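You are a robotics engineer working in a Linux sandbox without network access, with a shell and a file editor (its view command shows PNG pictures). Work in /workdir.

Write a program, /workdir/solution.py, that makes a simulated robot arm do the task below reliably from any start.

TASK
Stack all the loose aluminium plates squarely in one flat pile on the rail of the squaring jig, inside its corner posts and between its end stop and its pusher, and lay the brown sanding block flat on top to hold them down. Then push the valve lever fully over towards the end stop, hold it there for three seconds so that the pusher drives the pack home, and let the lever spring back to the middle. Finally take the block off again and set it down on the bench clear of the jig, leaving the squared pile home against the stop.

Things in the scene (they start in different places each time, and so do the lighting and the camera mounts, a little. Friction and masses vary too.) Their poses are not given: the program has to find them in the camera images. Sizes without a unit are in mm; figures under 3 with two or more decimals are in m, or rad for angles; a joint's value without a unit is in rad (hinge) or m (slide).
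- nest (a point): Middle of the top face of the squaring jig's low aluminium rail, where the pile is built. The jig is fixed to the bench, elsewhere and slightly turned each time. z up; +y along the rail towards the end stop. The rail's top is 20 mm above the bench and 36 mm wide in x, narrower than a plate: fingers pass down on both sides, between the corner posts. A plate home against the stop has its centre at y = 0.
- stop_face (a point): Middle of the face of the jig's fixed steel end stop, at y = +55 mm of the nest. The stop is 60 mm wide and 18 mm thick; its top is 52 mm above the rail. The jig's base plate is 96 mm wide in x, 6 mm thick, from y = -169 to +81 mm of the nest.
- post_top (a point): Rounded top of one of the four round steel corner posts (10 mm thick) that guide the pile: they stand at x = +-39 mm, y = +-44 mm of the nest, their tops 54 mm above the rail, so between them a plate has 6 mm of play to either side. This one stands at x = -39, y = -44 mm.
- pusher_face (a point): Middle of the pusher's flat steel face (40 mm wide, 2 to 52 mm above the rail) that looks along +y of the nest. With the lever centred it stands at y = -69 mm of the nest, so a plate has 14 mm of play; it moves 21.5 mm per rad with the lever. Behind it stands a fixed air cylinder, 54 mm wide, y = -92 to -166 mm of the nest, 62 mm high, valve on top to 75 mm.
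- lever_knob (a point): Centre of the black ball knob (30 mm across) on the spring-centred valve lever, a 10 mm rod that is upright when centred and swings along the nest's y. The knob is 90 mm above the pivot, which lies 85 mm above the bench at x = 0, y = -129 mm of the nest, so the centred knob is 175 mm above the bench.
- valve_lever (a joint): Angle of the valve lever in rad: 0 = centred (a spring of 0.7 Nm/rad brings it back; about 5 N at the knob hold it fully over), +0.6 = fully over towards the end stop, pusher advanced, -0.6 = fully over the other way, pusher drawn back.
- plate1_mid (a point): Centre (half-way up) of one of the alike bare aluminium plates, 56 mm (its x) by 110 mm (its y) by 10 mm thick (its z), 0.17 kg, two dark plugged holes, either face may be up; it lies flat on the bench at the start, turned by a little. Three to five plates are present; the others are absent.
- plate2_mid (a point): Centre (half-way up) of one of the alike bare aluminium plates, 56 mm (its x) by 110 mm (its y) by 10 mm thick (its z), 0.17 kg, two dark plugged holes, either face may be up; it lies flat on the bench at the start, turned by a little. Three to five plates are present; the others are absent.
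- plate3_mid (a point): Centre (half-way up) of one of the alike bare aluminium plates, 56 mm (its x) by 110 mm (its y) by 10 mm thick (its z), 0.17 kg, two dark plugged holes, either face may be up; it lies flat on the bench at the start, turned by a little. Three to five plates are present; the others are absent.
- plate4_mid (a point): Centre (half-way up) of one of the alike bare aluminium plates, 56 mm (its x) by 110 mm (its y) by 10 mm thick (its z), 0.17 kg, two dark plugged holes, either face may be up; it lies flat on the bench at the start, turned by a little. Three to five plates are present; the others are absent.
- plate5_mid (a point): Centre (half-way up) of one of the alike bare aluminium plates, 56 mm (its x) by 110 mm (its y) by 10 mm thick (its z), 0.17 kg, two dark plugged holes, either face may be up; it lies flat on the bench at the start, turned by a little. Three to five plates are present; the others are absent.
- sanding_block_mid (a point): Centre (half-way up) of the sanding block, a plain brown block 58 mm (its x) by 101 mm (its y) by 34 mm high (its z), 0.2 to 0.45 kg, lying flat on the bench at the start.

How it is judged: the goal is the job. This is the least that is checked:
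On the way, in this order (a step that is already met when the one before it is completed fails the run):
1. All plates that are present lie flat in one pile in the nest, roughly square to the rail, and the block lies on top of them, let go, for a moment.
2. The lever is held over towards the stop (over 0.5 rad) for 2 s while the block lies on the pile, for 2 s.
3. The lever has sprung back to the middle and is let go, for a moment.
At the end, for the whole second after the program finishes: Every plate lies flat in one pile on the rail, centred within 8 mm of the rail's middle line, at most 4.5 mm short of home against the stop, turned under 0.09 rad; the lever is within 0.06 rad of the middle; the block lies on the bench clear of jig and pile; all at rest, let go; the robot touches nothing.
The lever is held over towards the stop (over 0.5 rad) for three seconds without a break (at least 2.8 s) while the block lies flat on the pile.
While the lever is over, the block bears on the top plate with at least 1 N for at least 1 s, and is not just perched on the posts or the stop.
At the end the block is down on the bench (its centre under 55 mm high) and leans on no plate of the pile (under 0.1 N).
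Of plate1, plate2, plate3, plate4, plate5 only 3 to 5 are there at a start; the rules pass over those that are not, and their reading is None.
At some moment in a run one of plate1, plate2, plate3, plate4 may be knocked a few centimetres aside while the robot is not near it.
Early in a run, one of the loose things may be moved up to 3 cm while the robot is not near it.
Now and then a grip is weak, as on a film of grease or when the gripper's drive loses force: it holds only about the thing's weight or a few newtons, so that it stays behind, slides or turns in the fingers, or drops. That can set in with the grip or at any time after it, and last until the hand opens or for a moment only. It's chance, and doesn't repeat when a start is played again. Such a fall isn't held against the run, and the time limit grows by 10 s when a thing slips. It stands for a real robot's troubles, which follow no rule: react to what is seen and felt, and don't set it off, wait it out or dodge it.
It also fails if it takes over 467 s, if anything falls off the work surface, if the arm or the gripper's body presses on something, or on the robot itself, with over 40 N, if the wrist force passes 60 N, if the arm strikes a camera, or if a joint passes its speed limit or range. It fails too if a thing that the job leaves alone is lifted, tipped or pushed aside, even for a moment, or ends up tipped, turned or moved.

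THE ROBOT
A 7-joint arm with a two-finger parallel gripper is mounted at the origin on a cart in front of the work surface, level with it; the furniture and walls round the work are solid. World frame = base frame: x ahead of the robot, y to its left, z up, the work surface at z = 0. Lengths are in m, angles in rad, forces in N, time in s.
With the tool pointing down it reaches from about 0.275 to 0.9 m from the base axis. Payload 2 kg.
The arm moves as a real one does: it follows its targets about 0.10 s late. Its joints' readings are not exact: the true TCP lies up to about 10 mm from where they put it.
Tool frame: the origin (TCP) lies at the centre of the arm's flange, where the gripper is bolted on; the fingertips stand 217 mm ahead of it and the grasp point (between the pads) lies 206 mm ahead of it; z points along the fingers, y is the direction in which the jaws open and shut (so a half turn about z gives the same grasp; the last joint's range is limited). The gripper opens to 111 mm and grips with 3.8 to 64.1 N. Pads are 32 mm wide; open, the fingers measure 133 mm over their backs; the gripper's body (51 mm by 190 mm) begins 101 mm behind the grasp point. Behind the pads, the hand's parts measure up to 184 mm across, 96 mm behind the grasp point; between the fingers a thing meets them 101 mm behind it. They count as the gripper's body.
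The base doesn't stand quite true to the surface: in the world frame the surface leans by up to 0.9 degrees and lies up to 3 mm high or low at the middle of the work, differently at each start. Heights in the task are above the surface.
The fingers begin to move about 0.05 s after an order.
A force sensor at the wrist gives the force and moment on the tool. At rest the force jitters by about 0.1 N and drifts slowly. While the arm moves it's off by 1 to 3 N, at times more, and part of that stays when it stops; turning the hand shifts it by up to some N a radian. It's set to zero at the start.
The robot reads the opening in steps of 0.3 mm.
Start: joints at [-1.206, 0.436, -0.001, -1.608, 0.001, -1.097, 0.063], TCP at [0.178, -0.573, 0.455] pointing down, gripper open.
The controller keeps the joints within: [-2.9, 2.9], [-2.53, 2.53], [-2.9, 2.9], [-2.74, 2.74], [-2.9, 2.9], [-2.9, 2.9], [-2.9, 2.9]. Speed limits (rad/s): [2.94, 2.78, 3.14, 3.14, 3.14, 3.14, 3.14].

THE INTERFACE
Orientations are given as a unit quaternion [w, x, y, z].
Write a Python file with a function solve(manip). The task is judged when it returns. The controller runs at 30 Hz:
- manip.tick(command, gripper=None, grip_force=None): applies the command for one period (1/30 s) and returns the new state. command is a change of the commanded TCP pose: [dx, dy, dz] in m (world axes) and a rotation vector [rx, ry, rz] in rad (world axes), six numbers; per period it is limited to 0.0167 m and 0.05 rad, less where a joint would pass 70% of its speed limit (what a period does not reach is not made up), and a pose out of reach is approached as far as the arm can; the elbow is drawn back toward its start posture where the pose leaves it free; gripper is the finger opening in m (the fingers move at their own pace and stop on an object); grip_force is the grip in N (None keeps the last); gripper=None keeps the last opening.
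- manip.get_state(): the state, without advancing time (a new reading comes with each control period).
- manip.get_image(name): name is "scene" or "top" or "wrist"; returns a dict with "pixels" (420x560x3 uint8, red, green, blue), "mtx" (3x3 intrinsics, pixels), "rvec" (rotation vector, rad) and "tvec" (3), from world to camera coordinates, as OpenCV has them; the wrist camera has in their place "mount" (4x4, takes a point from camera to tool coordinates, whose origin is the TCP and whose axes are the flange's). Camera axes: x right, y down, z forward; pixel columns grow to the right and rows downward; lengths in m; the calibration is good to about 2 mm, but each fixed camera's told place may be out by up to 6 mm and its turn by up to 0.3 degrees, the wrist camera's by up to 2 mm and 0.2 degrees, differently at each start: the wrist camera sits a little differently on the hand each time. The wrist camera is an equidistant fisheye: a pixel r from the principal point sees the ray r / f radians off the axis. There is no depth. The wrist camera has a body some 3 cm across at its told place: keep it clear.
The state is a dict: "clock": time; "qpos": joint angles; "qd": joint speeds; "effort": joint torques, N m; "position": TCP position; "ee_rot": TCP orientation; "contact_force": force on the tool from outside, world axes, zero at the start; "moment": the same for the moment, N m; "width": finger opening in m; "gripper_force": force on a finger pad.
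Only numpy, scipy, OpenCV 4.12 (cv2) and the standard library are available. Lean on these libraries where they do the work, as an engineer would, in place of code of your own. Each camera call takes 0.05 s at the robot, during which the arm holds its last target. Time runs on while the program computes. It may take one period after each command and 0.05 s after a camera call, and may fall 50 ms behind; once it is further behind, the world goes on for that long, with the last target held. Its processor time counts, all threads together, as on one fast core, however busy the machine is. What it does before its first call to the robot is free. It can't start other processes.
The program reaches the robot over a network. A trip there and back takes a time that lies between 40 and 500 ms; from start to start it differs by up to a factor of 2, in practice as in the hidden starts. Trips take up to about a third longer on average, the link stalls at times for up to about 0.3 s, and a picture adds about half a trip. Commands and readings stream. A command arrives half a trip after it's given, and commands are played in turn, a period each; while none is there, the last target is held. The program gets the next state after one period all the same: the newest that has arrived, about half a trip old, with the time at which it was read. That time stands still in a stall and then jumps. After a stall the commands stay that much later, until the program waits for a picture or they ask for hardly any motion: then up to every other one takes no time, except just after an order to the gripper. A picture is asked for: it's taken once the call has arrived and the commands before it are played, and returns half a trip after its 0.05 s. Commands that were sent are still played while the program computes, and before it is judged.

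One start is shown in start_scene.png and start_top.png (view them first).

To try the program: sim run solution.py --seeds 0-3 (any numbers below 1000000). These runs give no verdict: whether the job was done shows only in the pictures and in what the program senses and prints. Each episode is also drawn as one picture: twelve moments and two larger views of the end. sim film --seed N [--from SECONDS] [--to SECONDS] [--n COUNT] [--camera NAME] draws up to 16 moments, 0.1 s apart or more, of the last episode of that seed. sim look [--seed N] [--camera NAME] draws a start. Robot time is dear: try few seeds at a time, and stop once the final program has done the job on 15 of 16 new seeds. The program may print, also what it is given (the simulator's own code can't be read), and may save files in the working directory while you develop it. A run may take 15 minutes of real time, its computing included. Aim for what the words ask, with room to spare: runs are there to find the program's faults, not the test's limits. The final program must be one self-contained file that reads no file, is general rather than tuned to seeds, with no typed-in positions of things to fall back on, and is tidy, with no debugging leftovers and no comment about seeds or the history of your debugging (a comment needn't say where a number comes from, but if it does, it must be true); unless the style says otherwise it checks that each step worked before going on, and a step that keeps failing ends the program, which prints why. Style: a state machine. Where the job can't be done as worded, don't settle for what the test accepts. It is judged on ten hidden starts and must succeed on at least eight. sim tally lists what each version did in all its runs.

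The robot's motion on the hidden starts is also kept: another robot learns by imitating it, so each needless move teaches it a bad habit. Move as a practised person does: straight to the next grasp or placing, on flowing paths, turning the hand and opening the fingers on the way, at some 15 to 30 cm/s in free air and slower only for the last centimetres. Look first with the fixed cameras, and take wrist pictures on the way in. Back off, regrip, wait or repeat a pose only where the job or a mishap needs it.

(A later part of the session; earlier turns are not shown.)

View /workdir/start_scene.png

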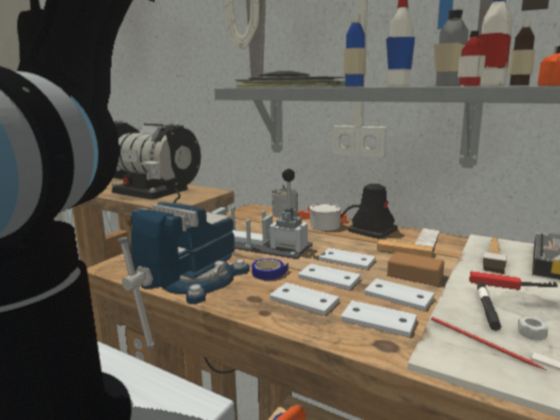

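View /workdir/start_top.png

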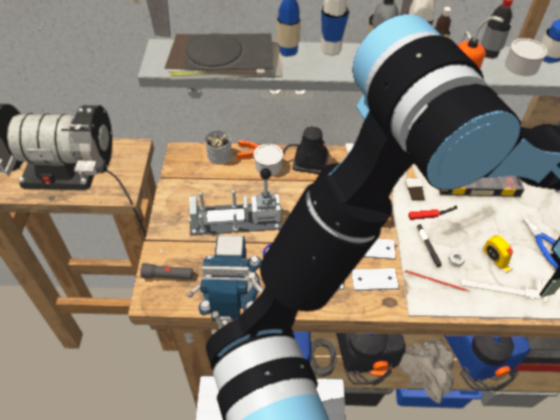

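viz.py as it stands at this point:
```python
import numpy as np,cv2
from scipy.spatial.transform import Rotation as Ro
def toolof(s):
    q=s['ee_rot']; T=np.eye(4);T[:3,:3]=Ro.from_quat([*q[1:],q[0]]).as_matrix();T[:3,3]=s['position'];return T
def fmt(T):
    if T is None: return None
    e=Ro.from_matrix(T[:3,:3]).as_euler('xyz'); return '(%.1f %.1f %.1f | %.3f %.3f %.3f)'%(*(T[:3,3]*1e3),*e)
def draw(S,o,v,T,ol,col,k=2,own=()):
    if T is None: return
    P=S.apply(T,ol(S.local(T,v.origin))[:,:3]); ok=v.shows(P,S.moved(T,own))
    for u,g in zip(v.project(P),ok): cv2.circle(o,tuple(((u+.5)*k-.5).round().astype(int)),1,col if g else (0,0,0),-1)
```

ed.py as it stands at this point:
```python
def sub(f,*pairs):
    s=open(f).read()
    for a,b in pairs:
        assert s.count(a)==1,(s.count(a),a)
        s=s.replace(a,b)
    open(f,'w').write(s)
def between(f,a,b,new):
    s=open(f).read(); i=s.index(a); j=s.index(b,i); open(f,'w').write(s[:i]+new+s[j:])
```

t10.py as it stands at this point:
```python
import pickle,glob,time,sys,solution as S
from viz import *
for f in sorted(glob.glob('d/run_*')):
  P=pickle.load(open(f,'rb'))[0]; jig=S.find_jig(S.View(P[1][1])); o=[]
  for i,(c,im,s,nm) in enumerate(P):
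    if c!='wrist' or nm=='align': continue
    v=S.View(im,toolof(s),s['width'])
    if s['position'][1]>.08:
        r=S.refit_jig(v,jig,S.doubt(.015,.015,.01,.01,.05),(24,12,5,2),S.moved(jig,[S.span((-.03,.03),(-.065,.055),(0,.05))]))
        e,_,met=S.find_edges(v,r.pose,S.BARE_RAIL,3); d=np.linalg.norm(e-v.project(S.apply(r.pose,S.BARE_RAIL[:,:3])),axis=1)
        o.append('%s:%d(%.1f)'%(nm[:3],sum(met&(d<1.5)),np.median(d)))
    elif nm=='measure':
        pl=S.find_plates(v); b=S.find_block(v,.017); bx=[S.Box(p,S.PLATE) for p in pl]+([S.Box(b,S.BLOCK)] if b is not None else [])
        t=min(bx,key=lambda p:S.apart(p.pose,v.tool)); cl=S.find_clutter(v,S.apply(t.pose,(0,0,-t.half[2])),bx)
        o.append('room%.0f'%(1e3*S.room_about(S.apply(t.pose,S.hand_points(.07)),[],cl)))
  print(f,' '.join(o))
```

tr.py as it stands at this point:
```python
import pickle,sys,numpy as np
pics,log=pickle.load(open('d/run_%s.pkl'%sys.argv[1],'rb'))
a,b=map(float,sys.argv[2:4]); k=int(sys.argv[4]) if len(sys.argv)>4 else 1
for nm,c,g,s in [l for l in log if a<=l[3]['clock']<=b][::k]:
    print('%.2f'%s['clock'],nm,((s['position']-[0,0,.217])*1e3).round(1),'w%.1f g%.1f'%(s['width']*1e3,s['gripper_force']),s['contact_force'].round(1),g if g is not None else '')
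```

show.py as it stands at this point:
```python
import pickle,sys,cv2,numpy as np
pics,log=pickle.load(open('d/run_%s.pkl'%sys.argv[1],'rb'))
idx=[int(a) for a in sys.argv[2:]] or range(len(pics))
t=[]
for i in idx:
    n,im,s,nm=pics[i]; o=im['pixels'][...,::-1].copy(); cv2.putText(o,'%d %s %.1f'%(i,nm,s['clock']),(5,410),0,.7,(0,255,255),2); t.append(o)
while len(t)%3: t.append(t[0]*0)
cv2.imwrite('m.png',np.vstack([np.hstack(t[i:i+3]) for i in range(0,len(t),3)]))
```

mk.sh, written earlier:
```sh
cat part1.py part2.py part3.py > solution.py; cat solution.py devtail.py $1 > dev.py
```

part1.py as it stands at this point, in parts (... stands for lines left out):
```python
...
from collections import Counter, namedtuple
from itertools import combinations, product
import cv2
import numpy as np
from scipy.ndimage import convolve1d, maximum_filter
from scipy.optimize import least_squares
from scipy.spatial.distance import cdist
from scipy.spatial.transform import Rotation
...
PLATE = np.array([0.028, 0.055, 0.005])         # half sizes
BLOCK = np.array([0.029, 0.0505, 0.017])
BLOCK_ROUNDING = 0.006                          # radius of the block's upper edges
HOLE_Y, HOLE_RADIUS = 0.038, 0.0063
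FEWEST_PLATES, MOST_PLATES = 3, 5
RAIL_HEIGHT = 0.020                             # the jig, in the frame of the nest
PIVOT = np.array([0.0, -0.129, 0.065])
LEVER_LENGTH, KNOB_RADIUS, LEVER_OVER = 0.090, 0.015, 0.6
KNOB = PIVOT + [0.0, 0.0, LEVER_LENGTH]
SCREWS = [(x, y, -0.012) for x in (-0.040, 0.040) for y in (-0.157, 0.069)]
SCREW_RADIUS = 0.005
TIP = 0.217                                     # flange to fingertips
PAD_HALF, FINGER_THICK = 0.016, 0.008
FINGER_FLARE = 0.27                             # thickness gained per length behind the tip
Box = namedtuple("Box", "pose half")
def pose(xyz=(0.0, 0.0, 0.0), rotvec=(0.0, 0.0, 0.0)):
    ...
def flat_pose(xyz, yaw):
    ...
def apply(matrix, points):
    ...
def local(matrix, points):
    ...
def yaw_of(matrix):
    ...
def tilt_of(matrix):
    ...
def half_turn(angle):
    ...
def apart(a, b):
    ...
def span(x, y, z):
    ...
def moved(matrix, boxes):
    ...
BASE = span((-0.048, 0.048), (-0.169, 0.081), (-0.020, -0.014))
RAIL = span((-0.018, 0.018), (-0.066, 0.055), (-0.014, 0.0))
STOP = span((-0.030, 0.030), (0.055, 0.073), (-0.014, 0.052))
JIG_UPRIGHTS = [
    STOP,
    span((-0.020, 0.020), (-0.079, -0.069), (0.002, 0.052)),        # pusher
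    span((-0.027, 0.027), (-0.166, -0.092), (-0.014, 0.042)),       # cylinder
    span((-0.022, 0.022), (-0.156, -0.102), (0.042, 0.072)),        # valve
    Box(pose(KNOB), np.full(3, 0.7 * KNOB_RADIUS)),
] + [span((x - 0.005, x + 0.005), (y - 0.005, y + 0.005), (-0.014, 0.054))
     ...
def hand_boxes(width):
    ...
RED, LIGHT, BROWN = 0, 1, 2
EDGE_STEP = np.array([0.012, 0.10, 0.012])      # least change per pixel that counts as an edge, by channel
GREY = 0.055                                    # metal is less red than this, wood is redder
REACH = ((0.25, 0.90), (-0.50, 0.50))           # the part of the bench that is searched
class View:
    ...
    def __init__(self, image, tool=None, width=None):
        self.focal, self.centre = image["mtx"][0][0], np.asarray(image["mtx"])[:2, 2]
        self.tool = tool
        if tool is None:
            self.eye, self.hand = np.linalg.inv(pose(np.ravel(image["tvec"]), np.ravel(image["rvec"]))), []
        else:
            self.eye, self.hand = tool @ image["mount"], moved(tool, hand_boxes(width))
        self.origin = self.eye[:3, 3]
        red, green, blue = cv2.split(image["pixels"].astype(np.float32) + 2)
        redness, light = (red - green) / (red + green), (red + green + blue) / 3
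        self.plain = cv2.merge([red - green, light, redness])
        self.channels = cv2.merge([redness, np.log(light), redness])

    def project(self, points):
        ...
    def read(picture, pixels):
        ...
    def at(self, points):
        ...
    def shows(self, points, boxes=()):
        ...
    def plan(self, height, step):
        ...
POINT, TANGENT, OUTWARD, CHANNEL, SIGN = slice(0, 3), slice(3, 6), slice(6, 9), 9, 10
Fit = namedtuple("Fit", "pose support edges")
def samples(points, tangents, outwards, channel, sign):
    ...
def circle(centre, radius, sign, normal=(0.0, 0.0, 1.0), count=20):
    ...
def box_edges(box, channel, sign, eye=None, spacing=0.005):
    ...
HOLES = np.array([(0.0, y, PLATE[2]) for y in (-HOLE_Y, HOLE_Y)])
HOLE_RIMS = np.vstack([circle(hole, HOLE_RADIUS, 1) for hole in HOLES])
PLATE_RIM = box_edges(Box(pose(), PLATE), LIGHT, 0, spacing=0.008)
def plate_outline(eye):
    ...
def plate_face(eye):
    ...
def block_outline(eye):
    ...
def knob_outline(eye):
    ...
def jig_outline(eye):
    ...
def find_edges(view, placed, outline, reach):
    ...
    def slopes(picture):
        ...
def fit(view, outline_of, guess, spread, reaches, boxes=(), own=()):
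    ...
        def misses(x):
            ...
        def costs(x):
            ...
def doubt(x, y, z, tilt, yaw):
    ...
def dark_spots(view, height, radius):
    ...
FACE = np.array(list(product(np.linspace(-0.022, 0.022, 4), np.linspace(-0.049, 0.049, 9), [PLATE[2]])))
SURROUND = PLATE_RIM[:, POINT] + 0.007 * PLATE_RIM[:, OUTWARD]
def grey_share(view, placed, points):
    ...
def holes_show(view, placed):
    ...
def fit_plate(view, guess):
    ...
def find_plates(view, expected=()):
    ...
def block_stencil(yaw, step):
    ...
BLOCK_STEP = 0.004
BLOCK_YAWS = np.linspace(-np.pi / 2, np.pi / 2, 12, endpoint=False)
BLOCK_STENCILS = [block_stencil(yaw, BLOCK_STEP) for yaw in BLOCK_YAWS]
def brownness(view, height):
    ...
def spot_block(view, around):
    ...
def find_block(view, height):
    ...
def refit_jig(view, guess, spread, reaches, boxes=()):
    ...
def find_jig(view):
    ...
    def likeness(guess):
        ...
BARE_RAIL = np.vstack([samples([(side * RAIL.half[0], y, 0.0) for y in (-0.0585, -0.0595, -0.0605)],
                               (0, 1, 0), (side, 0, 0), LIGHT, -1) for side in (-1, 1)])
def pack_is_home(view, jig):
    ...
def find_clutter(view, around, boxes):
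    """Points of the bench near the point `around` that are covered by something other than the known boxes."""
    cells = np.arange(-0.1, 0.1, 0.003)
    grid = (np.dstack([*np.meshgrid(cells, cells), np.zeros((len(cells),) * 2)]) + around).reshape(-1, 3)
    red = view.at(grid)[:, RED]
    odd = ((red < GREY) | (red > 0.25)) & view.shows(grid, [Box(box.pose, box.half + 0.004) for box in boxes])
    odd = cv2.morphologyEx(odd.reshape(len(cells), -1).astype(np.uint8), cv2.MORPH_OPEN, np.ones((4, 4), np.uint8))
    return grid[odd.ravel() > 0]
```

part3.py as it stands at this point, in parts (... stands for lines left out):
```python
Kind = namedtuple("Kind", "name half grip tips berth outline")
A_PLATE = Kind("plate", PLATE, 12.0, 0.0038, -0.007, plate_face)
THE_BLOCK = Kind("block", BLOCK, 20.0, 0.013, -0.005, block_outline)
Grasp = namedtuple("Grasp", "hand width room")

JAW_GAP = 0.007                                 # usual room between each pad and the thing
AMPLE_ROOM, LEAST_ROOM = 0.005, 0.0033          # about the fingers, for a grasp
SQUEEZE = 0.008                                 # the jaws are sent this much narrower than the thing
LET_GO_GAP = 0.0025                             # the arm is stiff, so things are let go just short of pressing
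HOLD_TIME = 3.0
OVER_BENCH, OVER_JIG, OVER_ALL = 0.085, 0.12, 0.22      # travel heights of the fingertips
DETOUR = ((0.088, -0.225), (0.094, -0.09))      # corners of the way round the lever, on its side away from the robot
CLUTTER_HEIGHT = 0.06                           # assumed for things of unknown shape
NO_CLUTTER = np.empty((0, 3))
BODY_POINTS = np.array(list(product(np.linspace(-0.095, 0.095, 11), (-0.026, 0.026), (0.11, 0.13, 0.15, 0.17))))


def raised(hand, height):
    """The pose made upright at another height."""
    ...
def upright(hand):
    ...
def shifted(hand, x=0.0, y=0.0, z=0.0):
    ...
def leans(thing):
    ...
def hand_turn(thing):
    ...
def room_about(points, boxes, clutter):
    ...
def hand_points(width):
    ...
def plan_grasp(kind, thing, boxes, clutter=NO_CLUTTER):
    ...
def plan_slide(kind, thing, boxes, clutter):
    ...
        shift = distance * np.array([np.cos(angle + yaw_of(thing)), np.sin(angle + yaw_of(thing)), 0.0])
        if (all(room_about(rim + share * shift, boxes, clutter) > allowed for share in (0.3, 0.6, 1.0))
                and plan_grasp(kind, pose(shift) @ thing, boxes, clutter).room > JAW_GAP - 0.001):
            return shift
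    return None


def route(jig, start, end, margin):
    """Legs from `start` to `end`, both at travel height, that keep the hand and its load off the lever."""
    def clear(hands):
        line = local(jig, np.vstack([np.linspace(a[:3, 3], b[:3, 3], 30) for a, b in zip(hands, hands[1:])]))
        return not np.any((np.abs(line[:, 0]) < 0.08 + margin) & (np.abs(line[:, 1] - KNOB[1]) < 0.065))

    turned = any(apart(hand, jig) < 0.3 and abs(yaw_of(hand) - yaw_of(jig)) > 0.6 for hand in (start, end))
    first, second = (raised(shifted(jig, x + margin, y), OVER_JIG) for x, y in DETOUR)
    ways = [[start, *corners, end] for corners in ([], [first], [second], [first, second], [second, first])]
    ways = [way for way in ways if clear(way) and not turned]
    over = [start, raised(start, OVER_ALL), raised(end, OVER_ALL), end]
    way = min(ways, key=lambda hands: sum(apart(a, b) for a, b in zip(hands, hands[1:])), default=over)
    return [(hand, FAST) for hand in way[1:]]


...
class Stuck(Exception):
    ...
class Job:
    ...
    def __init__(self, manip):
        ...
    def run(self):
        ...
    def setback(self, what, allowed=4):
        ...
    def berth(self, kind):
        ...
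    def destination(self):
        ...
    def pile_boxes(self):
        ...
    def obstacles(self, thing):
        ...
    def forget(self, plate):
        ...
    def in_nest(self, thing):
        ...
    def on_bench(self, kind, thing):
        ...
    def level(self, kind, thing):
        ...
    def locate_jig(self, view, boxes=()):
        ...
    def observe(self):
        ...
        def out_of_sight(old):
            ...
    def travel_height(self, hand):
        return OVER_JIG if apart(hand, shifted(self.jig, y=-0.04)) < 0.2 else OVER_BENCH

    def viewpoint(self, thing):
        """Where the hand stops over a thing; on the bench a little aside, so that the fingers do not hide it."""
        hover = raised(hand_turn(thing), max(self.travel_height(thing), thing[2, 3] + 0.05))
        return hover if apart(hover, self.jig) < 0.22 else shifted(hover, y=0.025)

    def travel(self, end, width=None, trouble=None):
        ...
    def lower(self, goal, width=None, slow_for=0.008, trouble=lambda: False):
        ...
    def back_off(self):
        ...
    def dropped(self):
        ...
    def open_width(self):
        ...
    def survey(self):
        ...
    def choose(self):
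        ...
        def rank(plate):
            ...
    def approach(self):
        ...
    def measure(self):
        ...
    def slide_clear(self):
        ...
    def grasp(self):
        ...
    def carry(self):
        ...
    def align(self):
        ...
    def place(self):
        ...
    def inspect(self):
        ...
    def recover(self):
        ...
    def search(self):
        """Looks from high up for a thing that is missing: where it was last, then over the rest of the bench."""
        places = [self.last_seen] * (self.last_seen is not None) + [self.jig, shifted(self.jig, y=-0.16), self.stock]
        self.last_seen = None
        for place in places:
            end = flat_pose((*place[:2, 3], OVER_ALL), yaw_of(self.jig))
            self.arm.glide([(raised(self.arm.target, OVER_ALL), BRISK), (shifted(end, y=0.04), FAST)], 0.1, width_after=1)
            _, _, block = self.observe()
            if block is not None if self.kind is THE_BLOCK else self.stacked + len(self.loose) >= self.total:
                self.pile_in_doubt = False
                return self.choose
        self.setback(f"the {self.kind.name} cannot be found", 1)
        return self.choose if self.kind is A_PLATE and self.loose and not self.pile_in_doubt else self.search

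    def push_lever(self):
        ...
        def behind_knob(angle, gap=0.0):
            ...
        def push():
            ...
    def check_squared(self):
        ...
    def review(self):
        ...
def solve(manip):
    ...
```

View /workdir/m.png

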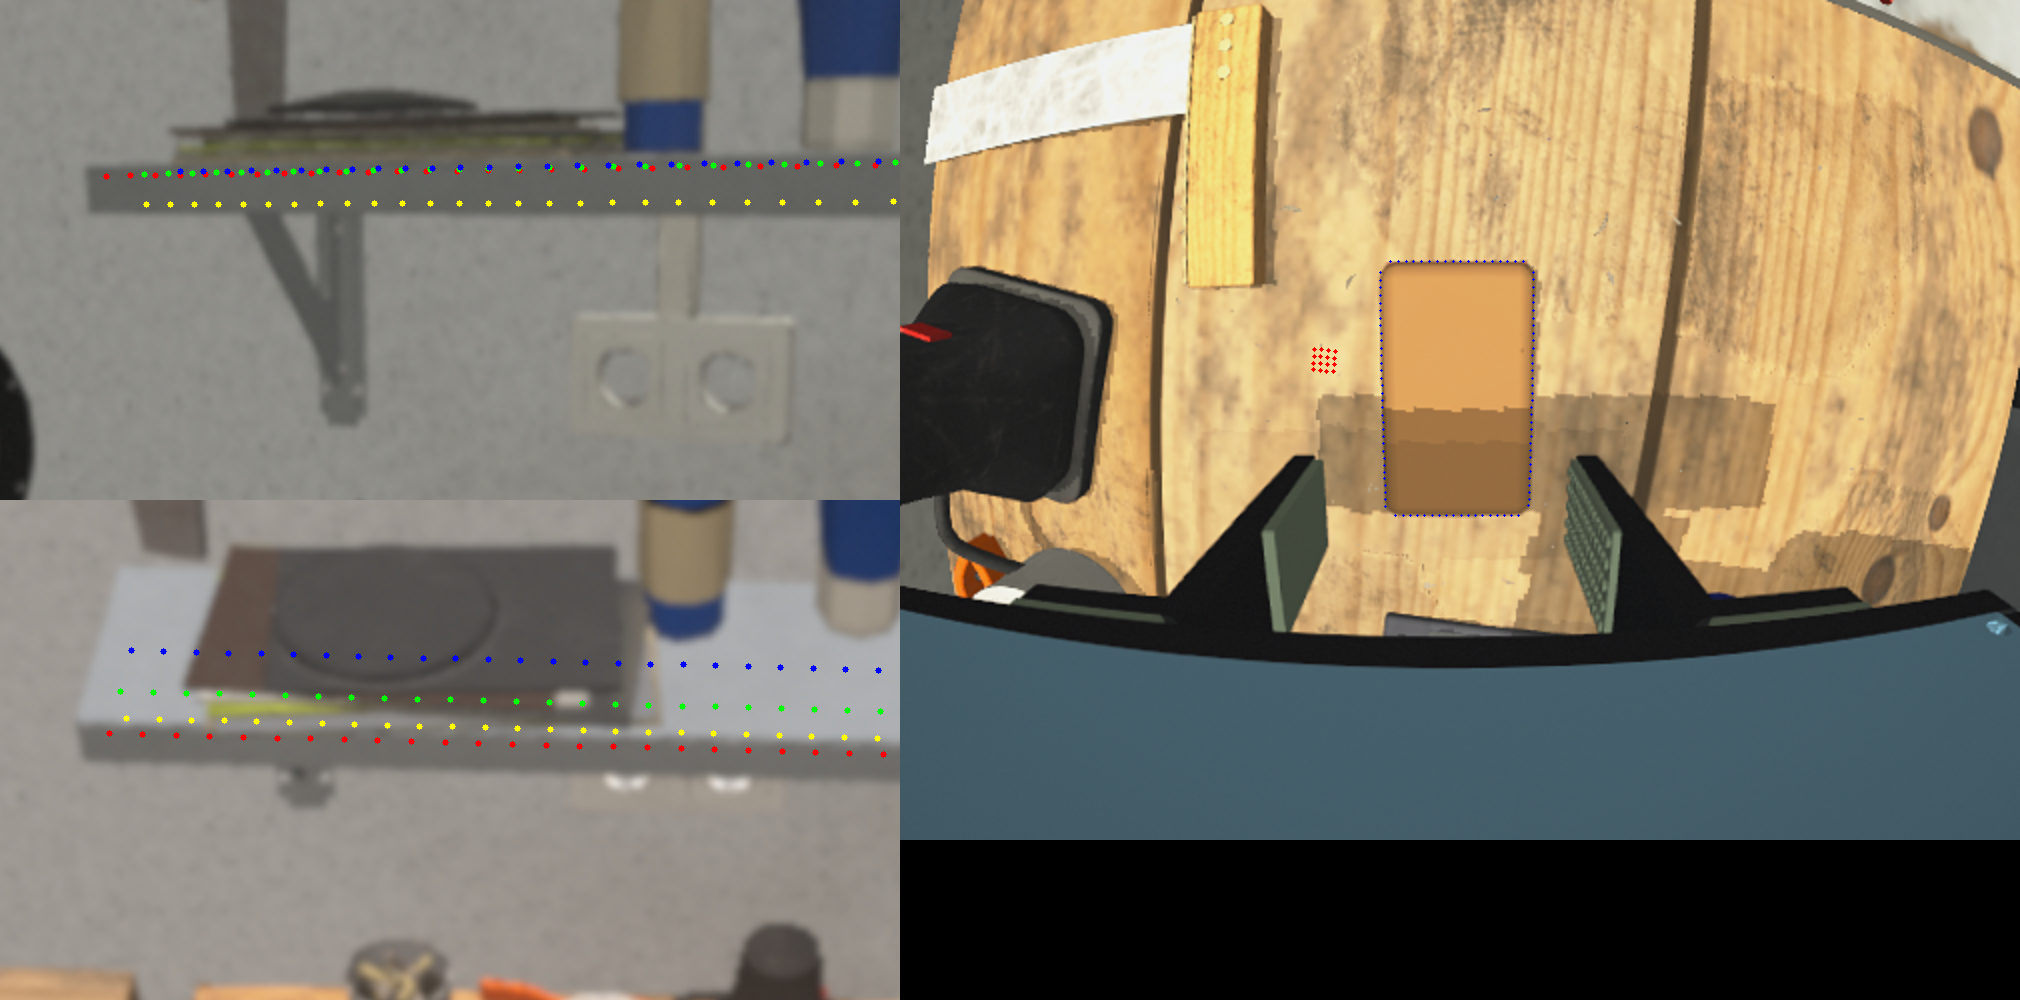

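```bash
cd /workdir; cat > t12.py <<'E'
import pickle,glob,numpy as np,solution as S
from viz import *
pics,_=pickle.load(open(sorted(glob.glob('d/p1_*'))[-1],'rb'))
def ray(i,uv):
    v=S.View(pics[i][1],toolof(pics[i][2]),.05); d=(np.array(uv)-v.centre)/v.focal; r=np.linalg.norm(d); return v.origin,v.eye[:3,:3]@np.r_[np.sin(r)*d/r,np.cos(r)]
def tri(*o):
    A=[];b=[]
    for i,uv in o:
        p,d=ray(i,uv); M=np.eye(3)-np.outer(d,d); A.append(M); b.append(M@p)
    return np.linalg.lstsq(np.vstack(A),np.hstack(b),rcond=None)[0].round(3)
print('anvil',tri((8,(392,105)),(12,(467,93))),tri((8,(392,160)),(12,(464,185))))
out=[]
for i in (0,8,11,14):
    im=pics[i][1]; v=S.View(im) if i==0 else S.View(im,toolof(pics[i][2]),.05); o=cv2.resize(im['pixels'][...,::-1],None,fx=3,fy=3,interpolation=cv2.INTER_CUBIC)
    for x,z,col in((.462,.11,(0,0,255)),(.462,.09,(0,255,0)),(.37,.15,(255,0,255)),(.37,.13,(0,255,255))):
        for y in np.arange(.06,.19,.01): cv2.circle(o,tuple((v.project(np.array([x,y,z]))*3+1).astype(int)),3,col,-1)
    out.append(o[450:1050,300:1000] if i==0 else o[100:700,980:] if i<14 else o[500:1100,980:])
cv2.imwrite('m.png',np.vstack([np.hstack(out[:2]),np.hstack(out[2:])]))
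E
python3 t12.py
```

View /workdir/m.png

```text
anvil [0.462 0.086 0.117] [0.463 0.142 0.12 ]
```

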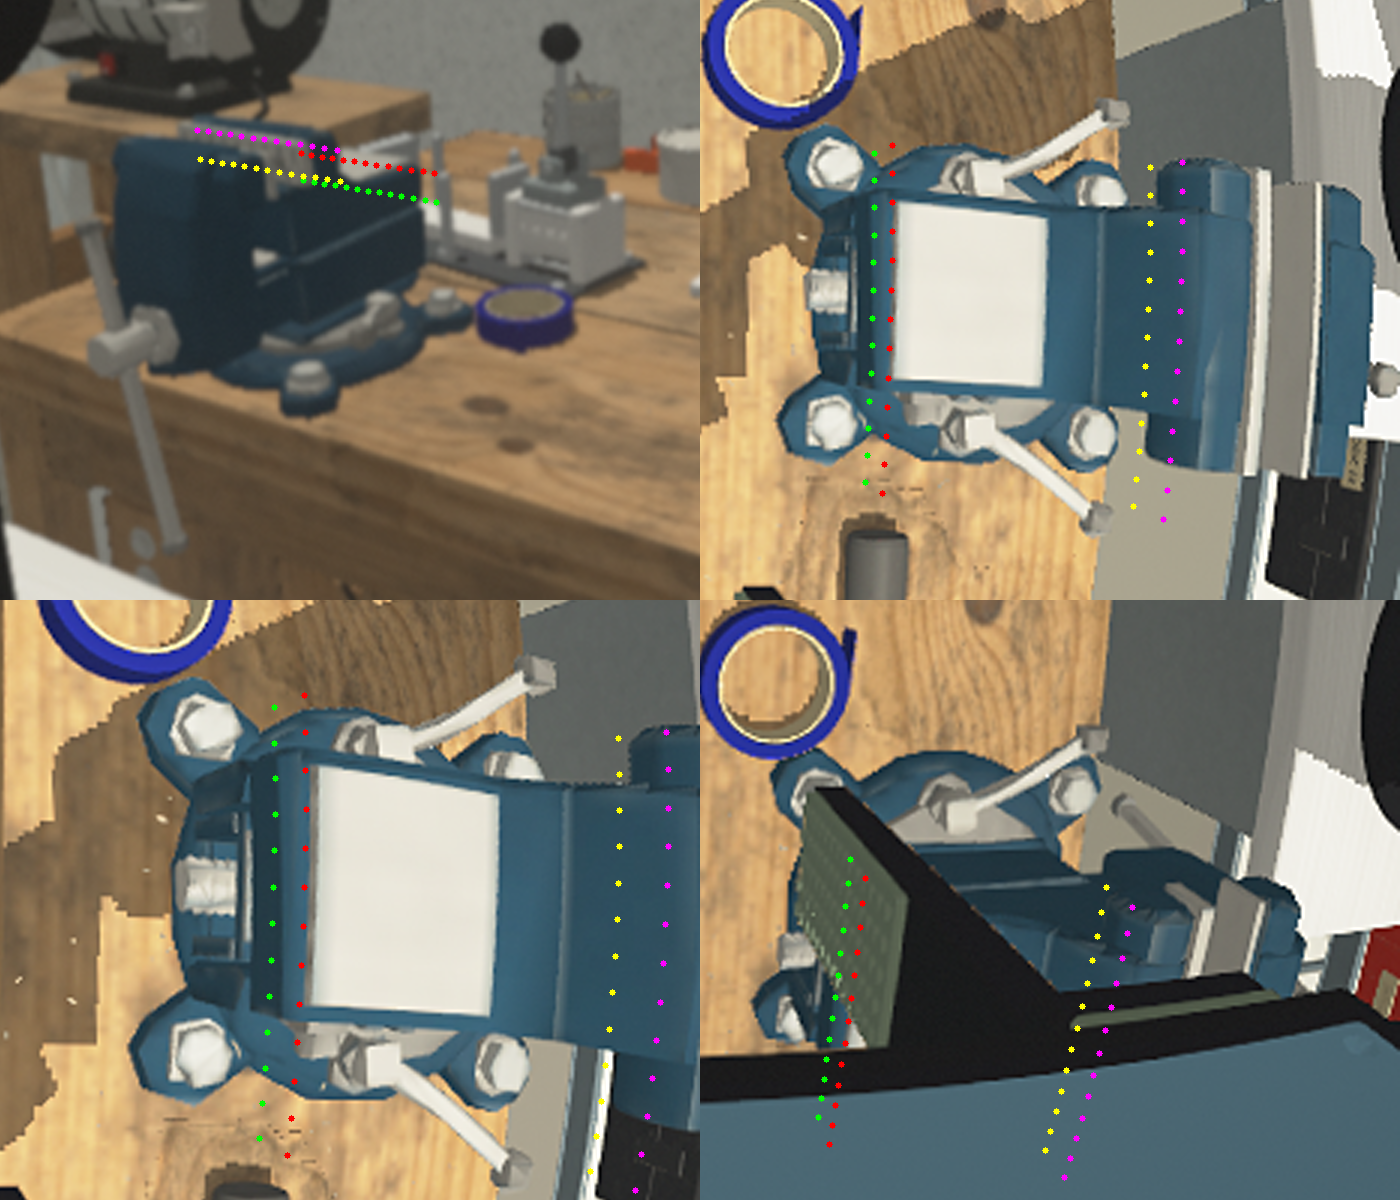

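```bash
cd /workdir; python3 - <<'E'
from ed import *
sub('part1.py',
("        self.plain = cv2.merge(","        self.yellowness = (red - blue) / (red + blue)\n        self.plain = cv2.merge("),
("""    red = view.at(grid)[:, RED]
    odd = ((red < GREY) | (red > 0.25)) & view.shows(grid, [Box(box.pose, box.half + 0.004) for box in boxes])
""","""    wood = (view.read(view.yellowness, view.project(grid)[None])[0] > 0.13) & (view.at(grid)[:, RED] < 0.25)
    odd = ~wood & view.shows(grid, [Box(box.pose, box.half + 0.004) for box in boxes])
"""))
sub('part3.py',
("""OVER_BENCH, OVER_JIG, OVER_ALL = 0.085, 0.12, 0.22      # travel heights of the fingertips
DETOUR = ((0.088, -0.225), (0.094, -0.09))      # corners of the way round the lever, on its side away from the robot
""","""OVER_BENCH, OVER_JIG, OVER_VISE, OVER_LEVER = 0.085, 0.12, 0.15, 0.23      # travel heights of the fingertips
DETOUR = ((0.080, -0.21), (0.084, -0.09))       # corners of the way round the lever: out from the rail, and along it
"""),
("def route(jig, start, end, margin):",'''def aloft(jig, hand):
    """A point high over `hand`, but no further out than the jig, since a shelf overhangs the back of the bench."""
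    return flat_pose((min(hand[0, 3], jig[0, 3] + 0.01), hand[1, 3], OVER_LEVER), yaw_of(hand))


def route(jig, start, end, margin):'''),
("< 0.08 + margin","< 0.074 + margin"),
("raised(shifted(jig, x + margin, y), OVER_JIG)","raised(shifted(jig, -out - margin, along), OVER_VISE)"),
("for x, y in DETOUR","for out, along in DETOUR"),
("raised(start, OVER_ALL), raised(end, OVER_ALL)","aloft(jig, start), aloft(jig, end)"),
("""    return [(hand, FAST) for hand in way[1:]]
""","""    hands = []
    for a, b in zip(way, way[1:]):
        low, high = sorted((a, b), key=lambda hand: hand[2, 3])
        if low[2, 3] < OVER_JIG - 0.01 and high[2, 3] == OVER_VISE:     # arch over, to be high beside the vise
            middle = (*(a[:2, 3] + b[:2, 3]) / 2, OVER_VISE - 0.008)
            hands.append(flat_pose(middle, (yaw_of(a) + yaw_of(b)) / 2))
        hands.append(b)
    return [(hand, FAST) for hand in hands]
"""),
("""            end = flat_pose((*place[:2, 3], OVER_ALL), yaw_of(self.jig))
            self.arm.glide([(raised(self.arm.target, OVER_ALL), BRISK), (shifted(end, y=0.04), FAST)], 0.1, width_after=1)
""","""            end = aloft(self.jig, shifted(flat_pose(place[:3, 3], yaw_of(self.jig)), y=0.04))
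            self.arm.glide([(aloft(self.jig, self.arm.target), BRISK), (end, FAST)], 0.1, width_after=1)
"""),
("""        return OVER_JIG if apart(hand, shifted(self.jig, y=-0.04)) < 0.2 else OVER_BENCH
""","""        x, y, _ = local(self.jig, hand[:3, 3])
        return OVER_BENCH if y < -0.235 else OVER_JIG if x > -0.04 else OVER_VISE
"""),
("return hover if apart(hover, self.jig) < 0.22 else shifted(hover, y=0.025)","return hover if apart(hover, self.jig) < 0.25 else shifted(hover, y=0.025)"),
)
E
sh mk.sh; python3 t10.py | sed 's/ [a-z]*:[0-9]([0-9.]*)//g'; sim run dev.py --seeds 7-12 | grep -v " align F[0-9] \|drawn"
```

```text
d/run_5722_1577.pkl room50 room68 room57 room47 roominf
d/run_5820_1995.pkl room52 roominf roominf room56 room48
d/run_5877_1644.pkl room50 roominf room47 room45 roominf
d/run_5877_1645.pkl room50 roominf room47 room47
d/run_5928_1672.pkl room50 roominf roominf room52 room48 roominf
d/run_5962_1713.pkl roominf roominf room54 room53
d/run_5967_1843.pkl room52 roominf room72 room45
d/run_5994_1939.pkl room57 roominf room49 room41 room42
d/run_6008_1599.pkl room49 roominf room42 room41 room41
d/run_6009_1599.pkl
d/run_None.pkl 
seed 7: ran (73.38 s, 1.52 s of it while the program computed)
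  peaks (forces smoothed over 0.04 s; joint_speed as a share of its limit): {'wrist_N': 13.97, 'joint_speed': 0.23}
  printed:
    0.0 survey F0 (493.7 -257.5 4.5|-0.00 0.00 -0.098) (394.0 -252.3 4.2|-0.00 0.00 -0.010) (594.8 -120.3 4.8|0.00 0.00 -0.172) jig(599.4 193.9 19.8|0.00 0.00 -0.084) block(626.0 -252.0 17.0|0.00 0.00 0.000) tag 5993_1938
    3.4 measure F2 plate(407.5 -258.4 5.3|0.00 -0.00 0.005) room 7.0 loose 3
    11.7 inspect F3 n=1/3 loose 2 top (0.9 -7.0 6.3|-0.02 0.02 -0.000)
    16.0 measure F2 plate(609.7 -123.2 9.5|0.00 -0.00 -0.154) room 7.0 loose 2
    23.4 inspect F3 n=2/3 loose 1 top (1.2 -6.4 16.4|-0.02 0.02 0.001)
    28.0 measure F1 plate(508.8 -262.3 6.6|0.00 -0.00 -0.078) room 7.0 loose 1
    35.8 inspect F2 n=3/3 loose 0 top (1.0 -6.2 26.4|-0.02 0.02 0.001)
    40.5 measure F2 block(609.1 -265.5 18.0|-0.00 -0.00 0.126) room 7.0 loose 0
    48.1 inspect F4 n=3/3 loose 0 top (1.0 -6.2 26.4|-0.02 0.02 0.001) block(1.6 -4.3 47.0|-0.03 0.02 0.006)
    49.8 push_lever F14 
    66.3 inspect F4 n=3/3 loose 0 top (1.0 -6.2 26.4|-0.02 0.02 0.001) block(48.9 -451.5 0.1|-0.02 0.03 0.217)
    Done: 3 plates are squared against the stop and the block is back on the bench.
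    67.7 review F4 n=3/3 loose 0 top (-5.2 -1.2 26.3|-0.03 0.02 0.001) block(49.8 -451.6 0.9|-0.02 0.02 0.217)
seed 8: ran (95.91 s, 2.65 s of it while the program computed)
  peaks (forces smoothed over 0.04 s; joint_speed as a share of its limit): {'wrist_N': 25.92, 'joint_speed': 0.21}
  printed:
    0.0 survey F0 (513.6 -258.1 5.2|-0.00 -0.00 0.068) (615.7 -256.5 5.2|-0.00 -0.00 0.126) (412.2 -253.5 5.0|0.00 0.00 0.043) (512.4 -117.3 4.9|-0.00 -0.00 -0.135) (409.5 -114.4 4.9|0.00 0.00 -0.131) jig(597.1 161.3 19.7|0.00 0.00 -0.051) block(638.0 -104.0 17.0|0.00 0.00 0.000) tag 5971_1612
    3.7 measure F2 plate(408.4 -261.3 7.5|-0.00 -0.00 0.021) room 7.0 loose 5
    12.1 inspect F3 n=1/5 loose 4 top (0.3 -6.4 6.1|-0.01 0.01 -0.000)
    16.6 measure F3 plate(513.0 -122.9 8.2|-0.00 -0.00 -0.150) room 7.0 loose 4
    24.1 inspect F3 n=2/5 loose 3 top (0.6 -6.5 16.1|-0.01 0.00 -0.007)
    28.0 measure F3 plate(415.4 -49.8 7.8|-0.00 -0.00 -0.134) room 7.0 loose 3
    35.8 inspect F2 n=3/5 loose 2 top (1.2 -6.6 26.6|-0.01 0.00 -0.003)
    40.4 measure F2 plate(613.6 -264.8 7.7|-0.00 -0.00 0.112) room 7.0 loose 2
    48.2 inspect F3 n=4/5 loose 1 top (1.0 -6.5 36.5|-0.01 0.00 -0.004)
    53.0 measure F3 plate(510.3 -265.8 8.1|-0.00 -0.00 0.055) room 7.0 loose 1
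    60.8 inspect F7 n=5/5 loose 0 top (0.7 -6.1 45.9|-0.01 0.00 -0.003)
    64.9 measure F1 block(614.1 -121.2 17.9|0.00 0.00 -0.103) room 7.0 loose 0
    71.9 inspect F35 n=5/5 loose 0 top (0.7 -6.1 45.9|-0.01 0.00 -0.003) block(0.6 -4.8 68.2|-0.01 0.00 -0.001)
    73.6 push_lever F13 
    89.2 inspect F3 n=5/5 loose 0 top (0.7 -6.1 45.9|-0.01 0.00 -0.003) block(29.9 -281.1 -4.2|-0.01 0.01 -0.021)
    Done: 5 plates are squared against the stop and the block is back on the bench.
    90.8 review F5 n=5/5 loose 0 top (2.2 -0.5 46.7|-0.01 0.01 0.000) block(30.5 -281.6 -3.2|-0.01 0.01 -0.022)
seed 9: ran (90.05 s, 1.95 s of it while the program computed)
  peaks (forces smoothed over 0.04 s; joint_speed as a share of its limit): {'wrist_N': 16.95, 'joint_speed': 0.23}
  printed:
    0.0 survey F0 (503.2 -247.9 5.2|0.00 0.00 0.091) (409.5 -246.7 5.3|0.00 -0.00 0.077) (402.6 -113.8 5.2|0.00 -0.00 0.137) (506.4 -111.2 5.0|0.00 0.00 -0.132) jig(607.6 163.8 19.7|0.00 0.00 0.096) block(622.0 -244.0 17.0|0.00 0.00 0.000) tag 6075_1638
    3.8 measure F2 plate(410.4 -258.3 8.4|-0.00 -0.00 0.064) room 7.0 loose 4
    12.4 inspect F4 n=1/4 loose 3 top (0.7 -6.7 4.8|0.00 0.00 0.003)
    17.0 measure F3 plate(510.3 -120.1 7.4|-0.00 -0.00 -0.149) room 7.0 loose 3
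    25.0 inspect F3 n=2/4 loose 2 top (0.5 -6.7 14.5|0.00 0.00 -0.002)
    29.6 measure F3 plate(405.5 -123.5 7.1|-0.00 0.00 0.125) room 7.0 loose 2
    37.7 inspect F3 n=3/4 loose 1 top (1.1 -7.0 24.7|0.00 0.00 0.003)
    42.5 measure F2 plate(505.1 -258.4 8.8|-0.00 0.00 0.082) room 7.0 loose 1
    50.8 inspect F3 n=4/4 loose 0 top (0.3 -6.9 35.0|0.00 -0.00 -0.001)
    55.6 measure F2 block(608.4 -259.1 19.1|-0.00 0.00 0.007) room 7.0 loose 0
    63.8 inspect F16 n=4/4 loose 0 top (0.3 -6.9 35.0|0.00 -0.00 -0.001) block(1.0 -4.9 58.2|-0.00 0.00 -0.000)
    65.6 push_lever F17 
    82.6 inspect F5 n=4/4 loose 0 top (0.3 -6.9 35.0|0.00 -0.00 -0.001) block(-30.4 -417.6 -3.0|-0.00 0.00 -0.063)
    Done: 4 plates are squared against the stop and the block is back on the bench.
    84.3 review F4 n=4/4 loose 0 top (0.8 -0.7 35.1|-0.00 0.00 -0.000) block(-30.6 -418.5 -3.3|-0.00 0.00 -0.064)
seed 10: ran (92.64 s, 2.28 s of it while the program computed)
  peaks (forces smoothed over 0.04 s; joint_speed as a share of its limit): {'wrist_N': 13.23, 'joint_speed': 0.24}
  printed:
    0.0 survey F0 (413.3 -255.6 5.5|0.01 0.00 -0.054) (609.2 -248.7 5.3|0.00 0.00 0.139) (512.9 -109.5 5.4|0.01 -0.00 0.135) (414.7 -105.8 5.6|0.01 -0.00 0.106) jig(605.3 159.9 19.6|0.00 0.00 -0.099) block(634.0 -116.0 17.0|0.00 0.00 0.000) tag 6053_1598
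    3.6 measure F2 plate(410.9 -266.5 6.7|0.00 -0.00 -0.064) room 7.0 loose 4
    12.4 inspect F2 n=1/4 loose 3 top (0.9 -6.9 6.1|-0.01 0.00 -0.002)
    16.8 measure F3 plate(510.0 -118.7 6.9|0.00 -0.00 0.130) room 7.0 loose 3
    24.3 inspect F3 n=2/4 loose 2 top (1.9 -7.6 16.9|-0.01 0.00 -0.002)
    28.7 measure F2 plate(412.6 -115.5 7.8|0.00 0.00 0.100) room 7.0 loose 2
    32.2 s: the plate slipped from the fingers
    32.9 measure F1 plate(412.5 -115.2 9.2|0.00 -0.00 0.099) room 7.0 loose 2
    36.6 s: the plate slipped from the fingers
    37.3 measure F2 plate(415.2 -114.1 9.6|0.00 0.00 0.093) room 7.0 loose 2
    44.8 inspect F3 n=3/4 loose 1 top (1.8 -7.5 28.2|-0.02 0.00 -0.001)
    49.3 measure F1 plate(610.8 -257.2 6.1|0.00 -0.00 0.141) room 7.0 loose 1
    57.2 inspect F3 n=4/4 loose 0 top (1.4 -7.3 37.1|-0.02 0.00 0.004)
    61.2 measure F2 block(614.2 -124.7 17.6|-0.01 -0.00 0.023) room 7.0 loose 0
    68.3 inspect F8 n=4/4 loose 0 top (1.4 -7.3 37.1|-0.02 0.00 0.004) block(1.2 -4.9 57.6|-0.02 0.00 0.001)
    70.0 push_lever F13 
    85.9 inspect F4 n=4/4 loose 0 top (1.4 -7.3 37.1|-0.02 0.00 0.004) block(31.7 -280.8 -2.8|-0.02 0.01 0.136)
    Done: 4 plates are squared against the stop and the block is back on the bench.
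    87.6 review F3 n=4/4 loose 0 top (1.5 -1.0 37.3|-0.02 0.01 0.004) block(31.9 -280.8 -2.6|-0.02 0.01 0.135)
seed 11: ran (71.27 s, 1.84 s of it while the program computed)
  peaks (forces smoothed over 0.04 s; joint_speed as a share of its limit): {'wrist_N': 15.38, 'joint_speed': 0.25}
  printed:
    0.0 survey F0 (491.8 -255.1 4.4|-0.00 -0.00 0.025) (392.0 -252.8 4.4|-0.01 -0.00 -0.152) (394.3 -120.1 4.6|-0.01 -0.00 0.139) jig(583.8 151.4 19.6|-0.00 0.00 -0.015) block(602.0 -256.0 17.0|0.00 0.00 0.000) tag 5838_1513
    3.3 measure F2 plate(405.4 -257.2 4.1|-0.00 -0.00 -0.164) room 7.0 loose 3
    11.3 inspect F2 n=1/3 loose 2 top (0.8 -6.6 5.1|-0.00 0.01 0.000)
    15.8 measure F2 plate(413.7 -119.1 4.6|-0.00 -0.00 0.126) room 7.0 loose 2
    23.2 inspect F2 n=2/3 loose 1 top (1.8 -6.8 15.1|-0.00 0.01 -0.002)
    27.6 measure F2 plate(506.3 -258.8 5.6|-0.00 -0.00 0.005) room 7.0 loose 1
    35.1 inspect F2 n=3/3 loose 0 top (0.8 -6.6 25.2|-0.00 0.01 -0.001)
    39.4 measure F2 block(608.2 -265.0 17.1|-0.00 -0.00 0.108) room 7.0 loose 0
    46.9 inspect F3 n=3/3 loose 0 top (0.8 -6.6 25.2|-0.00 0.01 -0.001) block(1.1 -4.8 47.7|-0.01 0.01 0.002)
    48.4 push_lever F15 
    64.5 inspect F5 n=3/3 loose 0 top (0.8 -6.6 25.2|-0.00 0.01 -0.001) block(20.2 -415.1 -2.3|-0.00 0.02 0.149)
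    Done: 3 plates are squared against the stop and the block is back on the bench.
    65.9 review F3 n=3/3 loose 0 top (0.8 -0.9 25.8|-0.01 0.02 -0.002) block(20.6 -415.7 -1.6|-0.01 0.02 0.149)
seed 12: ran (67.2 s, 2.38 s of it while the program computed)
  peaks (forces smoothed over 0.04 s; joint_speed as a share of its limit): {'wrist_N': 17.37, 'joint_speed': 0.24}
  printed:
    0.0 survey F0 (405.8 -258.1 4.7|-0.00 -0.00 -0.115) (506.7 -257.3 4.9|-0.00 -0.00 -0.094) (614.1 -249.4 5.4|-0.00 -0.00 0.126) (409.2 -114.1 4.7|-0.01 -0.00 -0.014) (508.5 -112.5 4.8|-0.00 -0.00 0.024) jig(581.3 194.9 19.7|0.00 0.00 -0.097) block(610.0 -112.0 17.0|0.00 0.00 0.000) tag 5812_1948
    3.6 measure F2 plate(407.0 -266.5 10.0|-0.00 -0.00 -0.138) room 7.0 loose 5
    12.0 inspect F2 n=1/5 loose 4 top (0.6 -6.7 5.7|-0.00 0.02 0.003)
    17.0 s: the plate leaves no room for the fingers
    16.3 measure F2 plate(557.4 -112.7 11.3|-0.00 -0.00 0.049) room -10.4 loose 4
    17.0 slide_clear F17 
    25.1 s: the plate leaves no room for the fingers
    24.3 measure F1 plate(551.2 -113.0 10.5|-0.00 -0.00 -0.011) room -16.4 loose 4
    25.1 slide_clear F17 
    33.4 s: the plate leaves no room for the fingers
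    32.5 measure F2 plate(551.3 -113.0 10.6|-0.00 -0.00 -0.010) room -14.0 loose 4
    33.4 slide_clear F18 
    41.2 s: the plate leaves no room for the fingers
    40.5 measure F1 plate(551.2 -113.1 10.5|-0.00 0.00 -0.011) room -16.4 loose 4
    41.2 slide_clear F18 
    49.4 s: the plate leaves no room for the fingers
    48.7 measure F1 plate(551.3 -113.1 10.6|0.00 0.00 3.132) room -13.5 loose 4
    49.4 slide_clear F18 
    57.2 s: the plate leaves no room for the fingers
    56.5 measure F2 plate(551.2 -113.0 10.5|-0.00 0.00 -0.011) room -16.1 loose 4
    57.2 slide_clear F18 
    65.5 s: the plate leaves no room for the fingers
    STUCK the plate leaves no room for the fingers, 7 times
6 run
```

```bash
cd /workdir; python3 tr.py 5812_1948 18.3 24 3; python3 tr.py 5971_1612 71 72.6 2; python3 show.py 5812_1948 5 6 7
```

View /workdir/m.png

```text
18.31 slide_clear [ 556.5 -113.4   47.2] w11.9 g0.0 [ 0.8  0.5 -1.3] 
18.37 slide_clear [ 557.1 -113.4   41.2] w11.9 g0.0 [ 0.5  0.7 -0.4] 
18.49 slide_clear [ 557.3 -112.9   29.4] w11.9 g0.0 [-0.3  0.9 -0.4] 
18.57 slide_clear [ 557.  -112.7   23.5] w11.9 g0.0 [-0.3 -0.1  0.4] 
18.72 slide_clear [ 557.2 -112.6   20.8] w11.9 g0.0 [0.  0.4 0.4] 
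18.82 slide_clear [ 557.2 -112.6   20.8] w11.9 g0.0 [-0.1  0.3  0.4] 
18.90 slide_clear [ 557.2 -112.6   20.8] w11.9 g0.0 [-0.2  0.2  0.2] 
19.01 slide_clear [ 557.2 -112.6   20.8] w11.9 g0.0 [0.1 0.3 0.2] 
19.10 slide_clear [ 557.2 -112.6   20.8] w11.9 g0.0 [-0.1  0.2  0.3] 
19.18 slide_clear [ 557.2 -112.5   20.7] w11.9 g0.0 [-0.2  0.2  0.2] 
19.29 slide_clear [ 557.3 -112.5   20.7] w11.9 g0.0 [-0.   0.2  0.2] 
19.38 slide_clear [ 557.3 -112.4   20.7] w11.9 g0.0 [0.  0.2 0.4] 
19.49 slide_clear [ 557.4 -112.4   20.7] w11.9 g0.0 [-0.1  0.2  0.2] 
19.58 slide_clear [ 557.4 -112.4   20.7] w11.9 g0.0 [-0.1  0.2  0.1] 
19.69 slide_clear [ 557.5 -112.4   20.7] w11.9 g0.0 [0.  0.2 0.3] 
19.79 slide_clear [ 557.5 -112.4   20.4] w11.9 g0.0 [-0.  -0.   0.2] 
19.89 slide_clear [ 557.5 -112.4   20. ] w11.9 g0.0 [0.  0.2 0. ] 
19.98 slide_clear [ 557.5 -112.4   19.6] w11.9 g0.0 [-0.   0.3  0.2] 
20.10 slide_clear [ 557.5 -112.4   19.2] w11.9 g0.0 [-0.2  0.6  0.3] 
20.22 slide_clear [ 557.4 -112.6   18.9] w11.9 g0.0 [-0.   0.2  0.3] 
20.31 slide_clear [ 557.3 -112.6   18.7] w11.9 g0.0 [-0.2  0.3  0.3] 
20.42 slide_clear [ 557.3 -112.6   18.5] w11.9 g0.0 [-0.1  0.3  0.1] 
20.51 slide_clear [ 557.3 -112.6   18.3] w11.9 g0.0 [0.  0.4 0.3] 
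20.58 slide_clear [ 557.3 -112.5   18.1] w11.9 g0.0 [-0.1  0.4  0.3] 
20.68 slide_clear [ 557.3 -112.5   17.9] w11.9 g0.0 [-0.1  0.4  0.3] 
20.81 slide_clear [ 557.3 -112.5   17.6] w11.9 g0.0 [-0.1  0.3  0.1] 
20.92 slide_clear [ 557.3 -112.5   17.4] w11.9 g0.0 [-0.2  0.5  0.3] 
21.01 slide_clear [ 557.3 -112.5   17.2] w11.9 g0.0 [-0.   0.5  0.2] 
21.11 slide_clear [ 557.3 -112.6   17. ] w11.9 g0.0 [-0.2  0.4  0.2] 
21.18 slide_clear [ 557.3 -112.5   16.9] w11.9 g0.0 [-0.2  0.4  0.2] 
21.32 slide_clear [ 557.3 -112.6   16.5] w11.9 g0.0 [-0.3  0.3  0.2] 
21.40 slide_clear [ 557.3 -112.6   16.4] w11.9 g0.0 [-0.1  0.5  0.3] 
21.49 slide_clear [ 557.3 -112.6   16.2] w11.9 g1.5 [-0.3  0.9  2.9] 
21.59 slide_clear [ 557.3 -112.6   16.2] w11.9 g2.5 [-0.8  1.1  5.2] 
21.72 slide_clear [ 557.3 -112.6   16.2] w11.9 g4.5 [-1.4  1.7  9.2] 
21.81 slide_clear [ 557.3 -112.6   16.1] w11.9 g5.6 [-1.7  2.1 11.2] 
21.91 slide_clear [ 557.3 -112.6   16.1] w11.9 g6.9 [-2.1  2.6 13.9] 
22.01 slide_clear [ 557.3 -112.6   16.1] w11.9 g7.0 [-2.   2.3 14. ] 
22.10 slide_clear [ 557.3 -112.6   16.1] w11.9 g6.7 [-1.9  2.3 13.4] 
22.19 slide_clear [ 557.3 -112.6   16.1] w11.9 g6.6 [-2.   2.5 13.3] 
22.32 slide_clear [ 557.  -112.6   16.1] w11.9 g7.8 [ 0.1  2.9 15.7] 
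22.41 slide_clear [ 556.  -112.6   16.1] w11.9 g4.9 [1.7 1.  9.8] 
22.51 slide_clear [ 554.2 -112.8   16.1] w11.9 g5.7 [ 2.4  0.4 11.1] 
22.62 slide_clear [ 551.2 -112.9   16. ] w11.9 g4.7 [ 2.5 -0.4  9.1] 
22.71 slide_clear [ 548.8 -112.8   16. ] w11.9 g2.7 [4.4 0.1 5.1] 
22.78 slide_clear [ 546.7 -112.7   15.9] w11.9 g2.9 [4.3 0.1 5.9] 
22.91 slide_clear [ 542.9 -112.6   15.9] w11.9 g2.8 [5.  0.3 5.8] 
23.01 slide_clear [ 539.9 -112.7   15.8] w11.9 g2.7 [4.9 0.6 5.9] 
23.10 slide_clear [ 537.  -112.8   15.8] w11.9 g2.6 [4.  0.7 5.8] 
23.20 slide_clear [ 534.  -113.    15.7] w11.9 g2.5 [3.7 0.4 5.4] 
23.30 slide_clear [ 531.1 -113.2   15.7] w11.9 g2.3 [4.  0.5 5.3] 
23.42 slide_clear [ 528.4 -113.5   15.7] w11.9 g1.9 [2.5 1.1 3.9] 
23.50 slide_clear [ 527.6 -113.7   15.7] w11.9 g1.7 [2.4 0.8 3.4] 
23.62 slide_clear [ 527.4 -113.8   15.7] w11.9 g1.4 [2.4 1.1 2.7] 
23.70 slide_clear [ 526.6 -114.    16.2] w11.9 g0.0 [ 0.  -0.3 -0.1] 
23.80 slide_clear [ 525.6 -114.2   19.5] w11.9 g0.0 [-0.3  0.1 -1. ] 
23.92 slide_clear [ 525.6 -114.7   31.6] w11.9 g0.0 [-0.9  0.8  1.4] 
23.95 slide_clear [ 526.  -114.7   36.1] w11.9 g0.0 [-0.4  0.2 -0.3] 
71.03 place [602.8 156.8 120.6] w57.9 g20.0 [-0.7  0.7 -2.4] 
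71.12 place [602.8 156.8 120.6] w57.9 g20.0 [-0.6  0.8 -2.4] 
71.19 place [602.8 156.8 120.6] w57.9 g20.0 [-0.7  0.7 -2.3] 
71.25 place [602.8 156.8 120.6] w57.9 g20.0 [-0.6  0.7 -2.3] 
71.32 place [602.8 156.8 120.6] w57.9 g20.0 [-0.7  0.8 -2.4] 
71.38 place [602.8 156.8 120.6] w57.9 g20.0 [-0.6  0.7 -2.5] 
71.46 place [602.8 156.7 120.6] w57.9 g20.0 [-0.7  0.8 -2.4] 
71.52 place [602.8 156.6 120.7] w57.9 g20.0 [-0.5  0.8 -2.2] 
71.58 place [602.9 156.5 120.3] w57.9 g20.0 [-0.5  1.  -1.9] 
71.65 place [603.5 156.7 118.7] w57.9 g20.0 [-0.3  0.7 -0.8] 
71.71 place [604.1 157.  114.9] w57.9 g20.0 [-0.7  0.8 -1.7] 
71.78 place [604.5 157.2 107.2] w57.9 g20.0 [ 0.2 -0.5 -2.2] 
71.85 place [604.3 157.3  96.4] w57.9 g20.0 [ 0.3 -0.5 -2.5] 
71.91 place [603.9 157.2  89.2] w57.9 g20.0 [-1.5 -0.2 -4. ] 
71.97 inspect [603.8 157.1  84.1] w57.9 g20.1 [-3.8 -0.  15.7] 
72.02 inspect [604.1 157.1  83.9] w57.9 g20.0 [-8.   2.9 34. ] 
72.11 inspect [604.6 157.1  84. ] w57.9 g19.9 [-3.5  0.6 12.4] 
72.17 inspect [604.5 157.   84. ] w57.9 g19.9 [-3.1  0.5 11.6] 
72.23 inspect [604.5 157.   83.9] w58.5 g0.2 [-0.4  0.9  1. ] 
72.33 inspect [604.5 157.2  83.7] w69.3 g0.0 [-0.5  1.   0.3] 
72.36 inspect [604.4 157.2  83.6] w70.7 g0.0 [-0.8  0.9  0.2] 
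72.42 inspect [604.3 157.3  83.6] w71.6 g0.0 [-0.8  0.7 -0. ] 
72.52 inspect [604.3 157.2  83.6] w71.9 g0.0 [-0.7  0.8 -0.1] 
72.55 inspect [604.2 157.2  83.6] w71.9 g0.0 [-0.5  1.1  0.2] 
72.60 inspect [603.9 157.1  83.8] w71.9 g0.0 [-0.6  1.5 -0.5]
```

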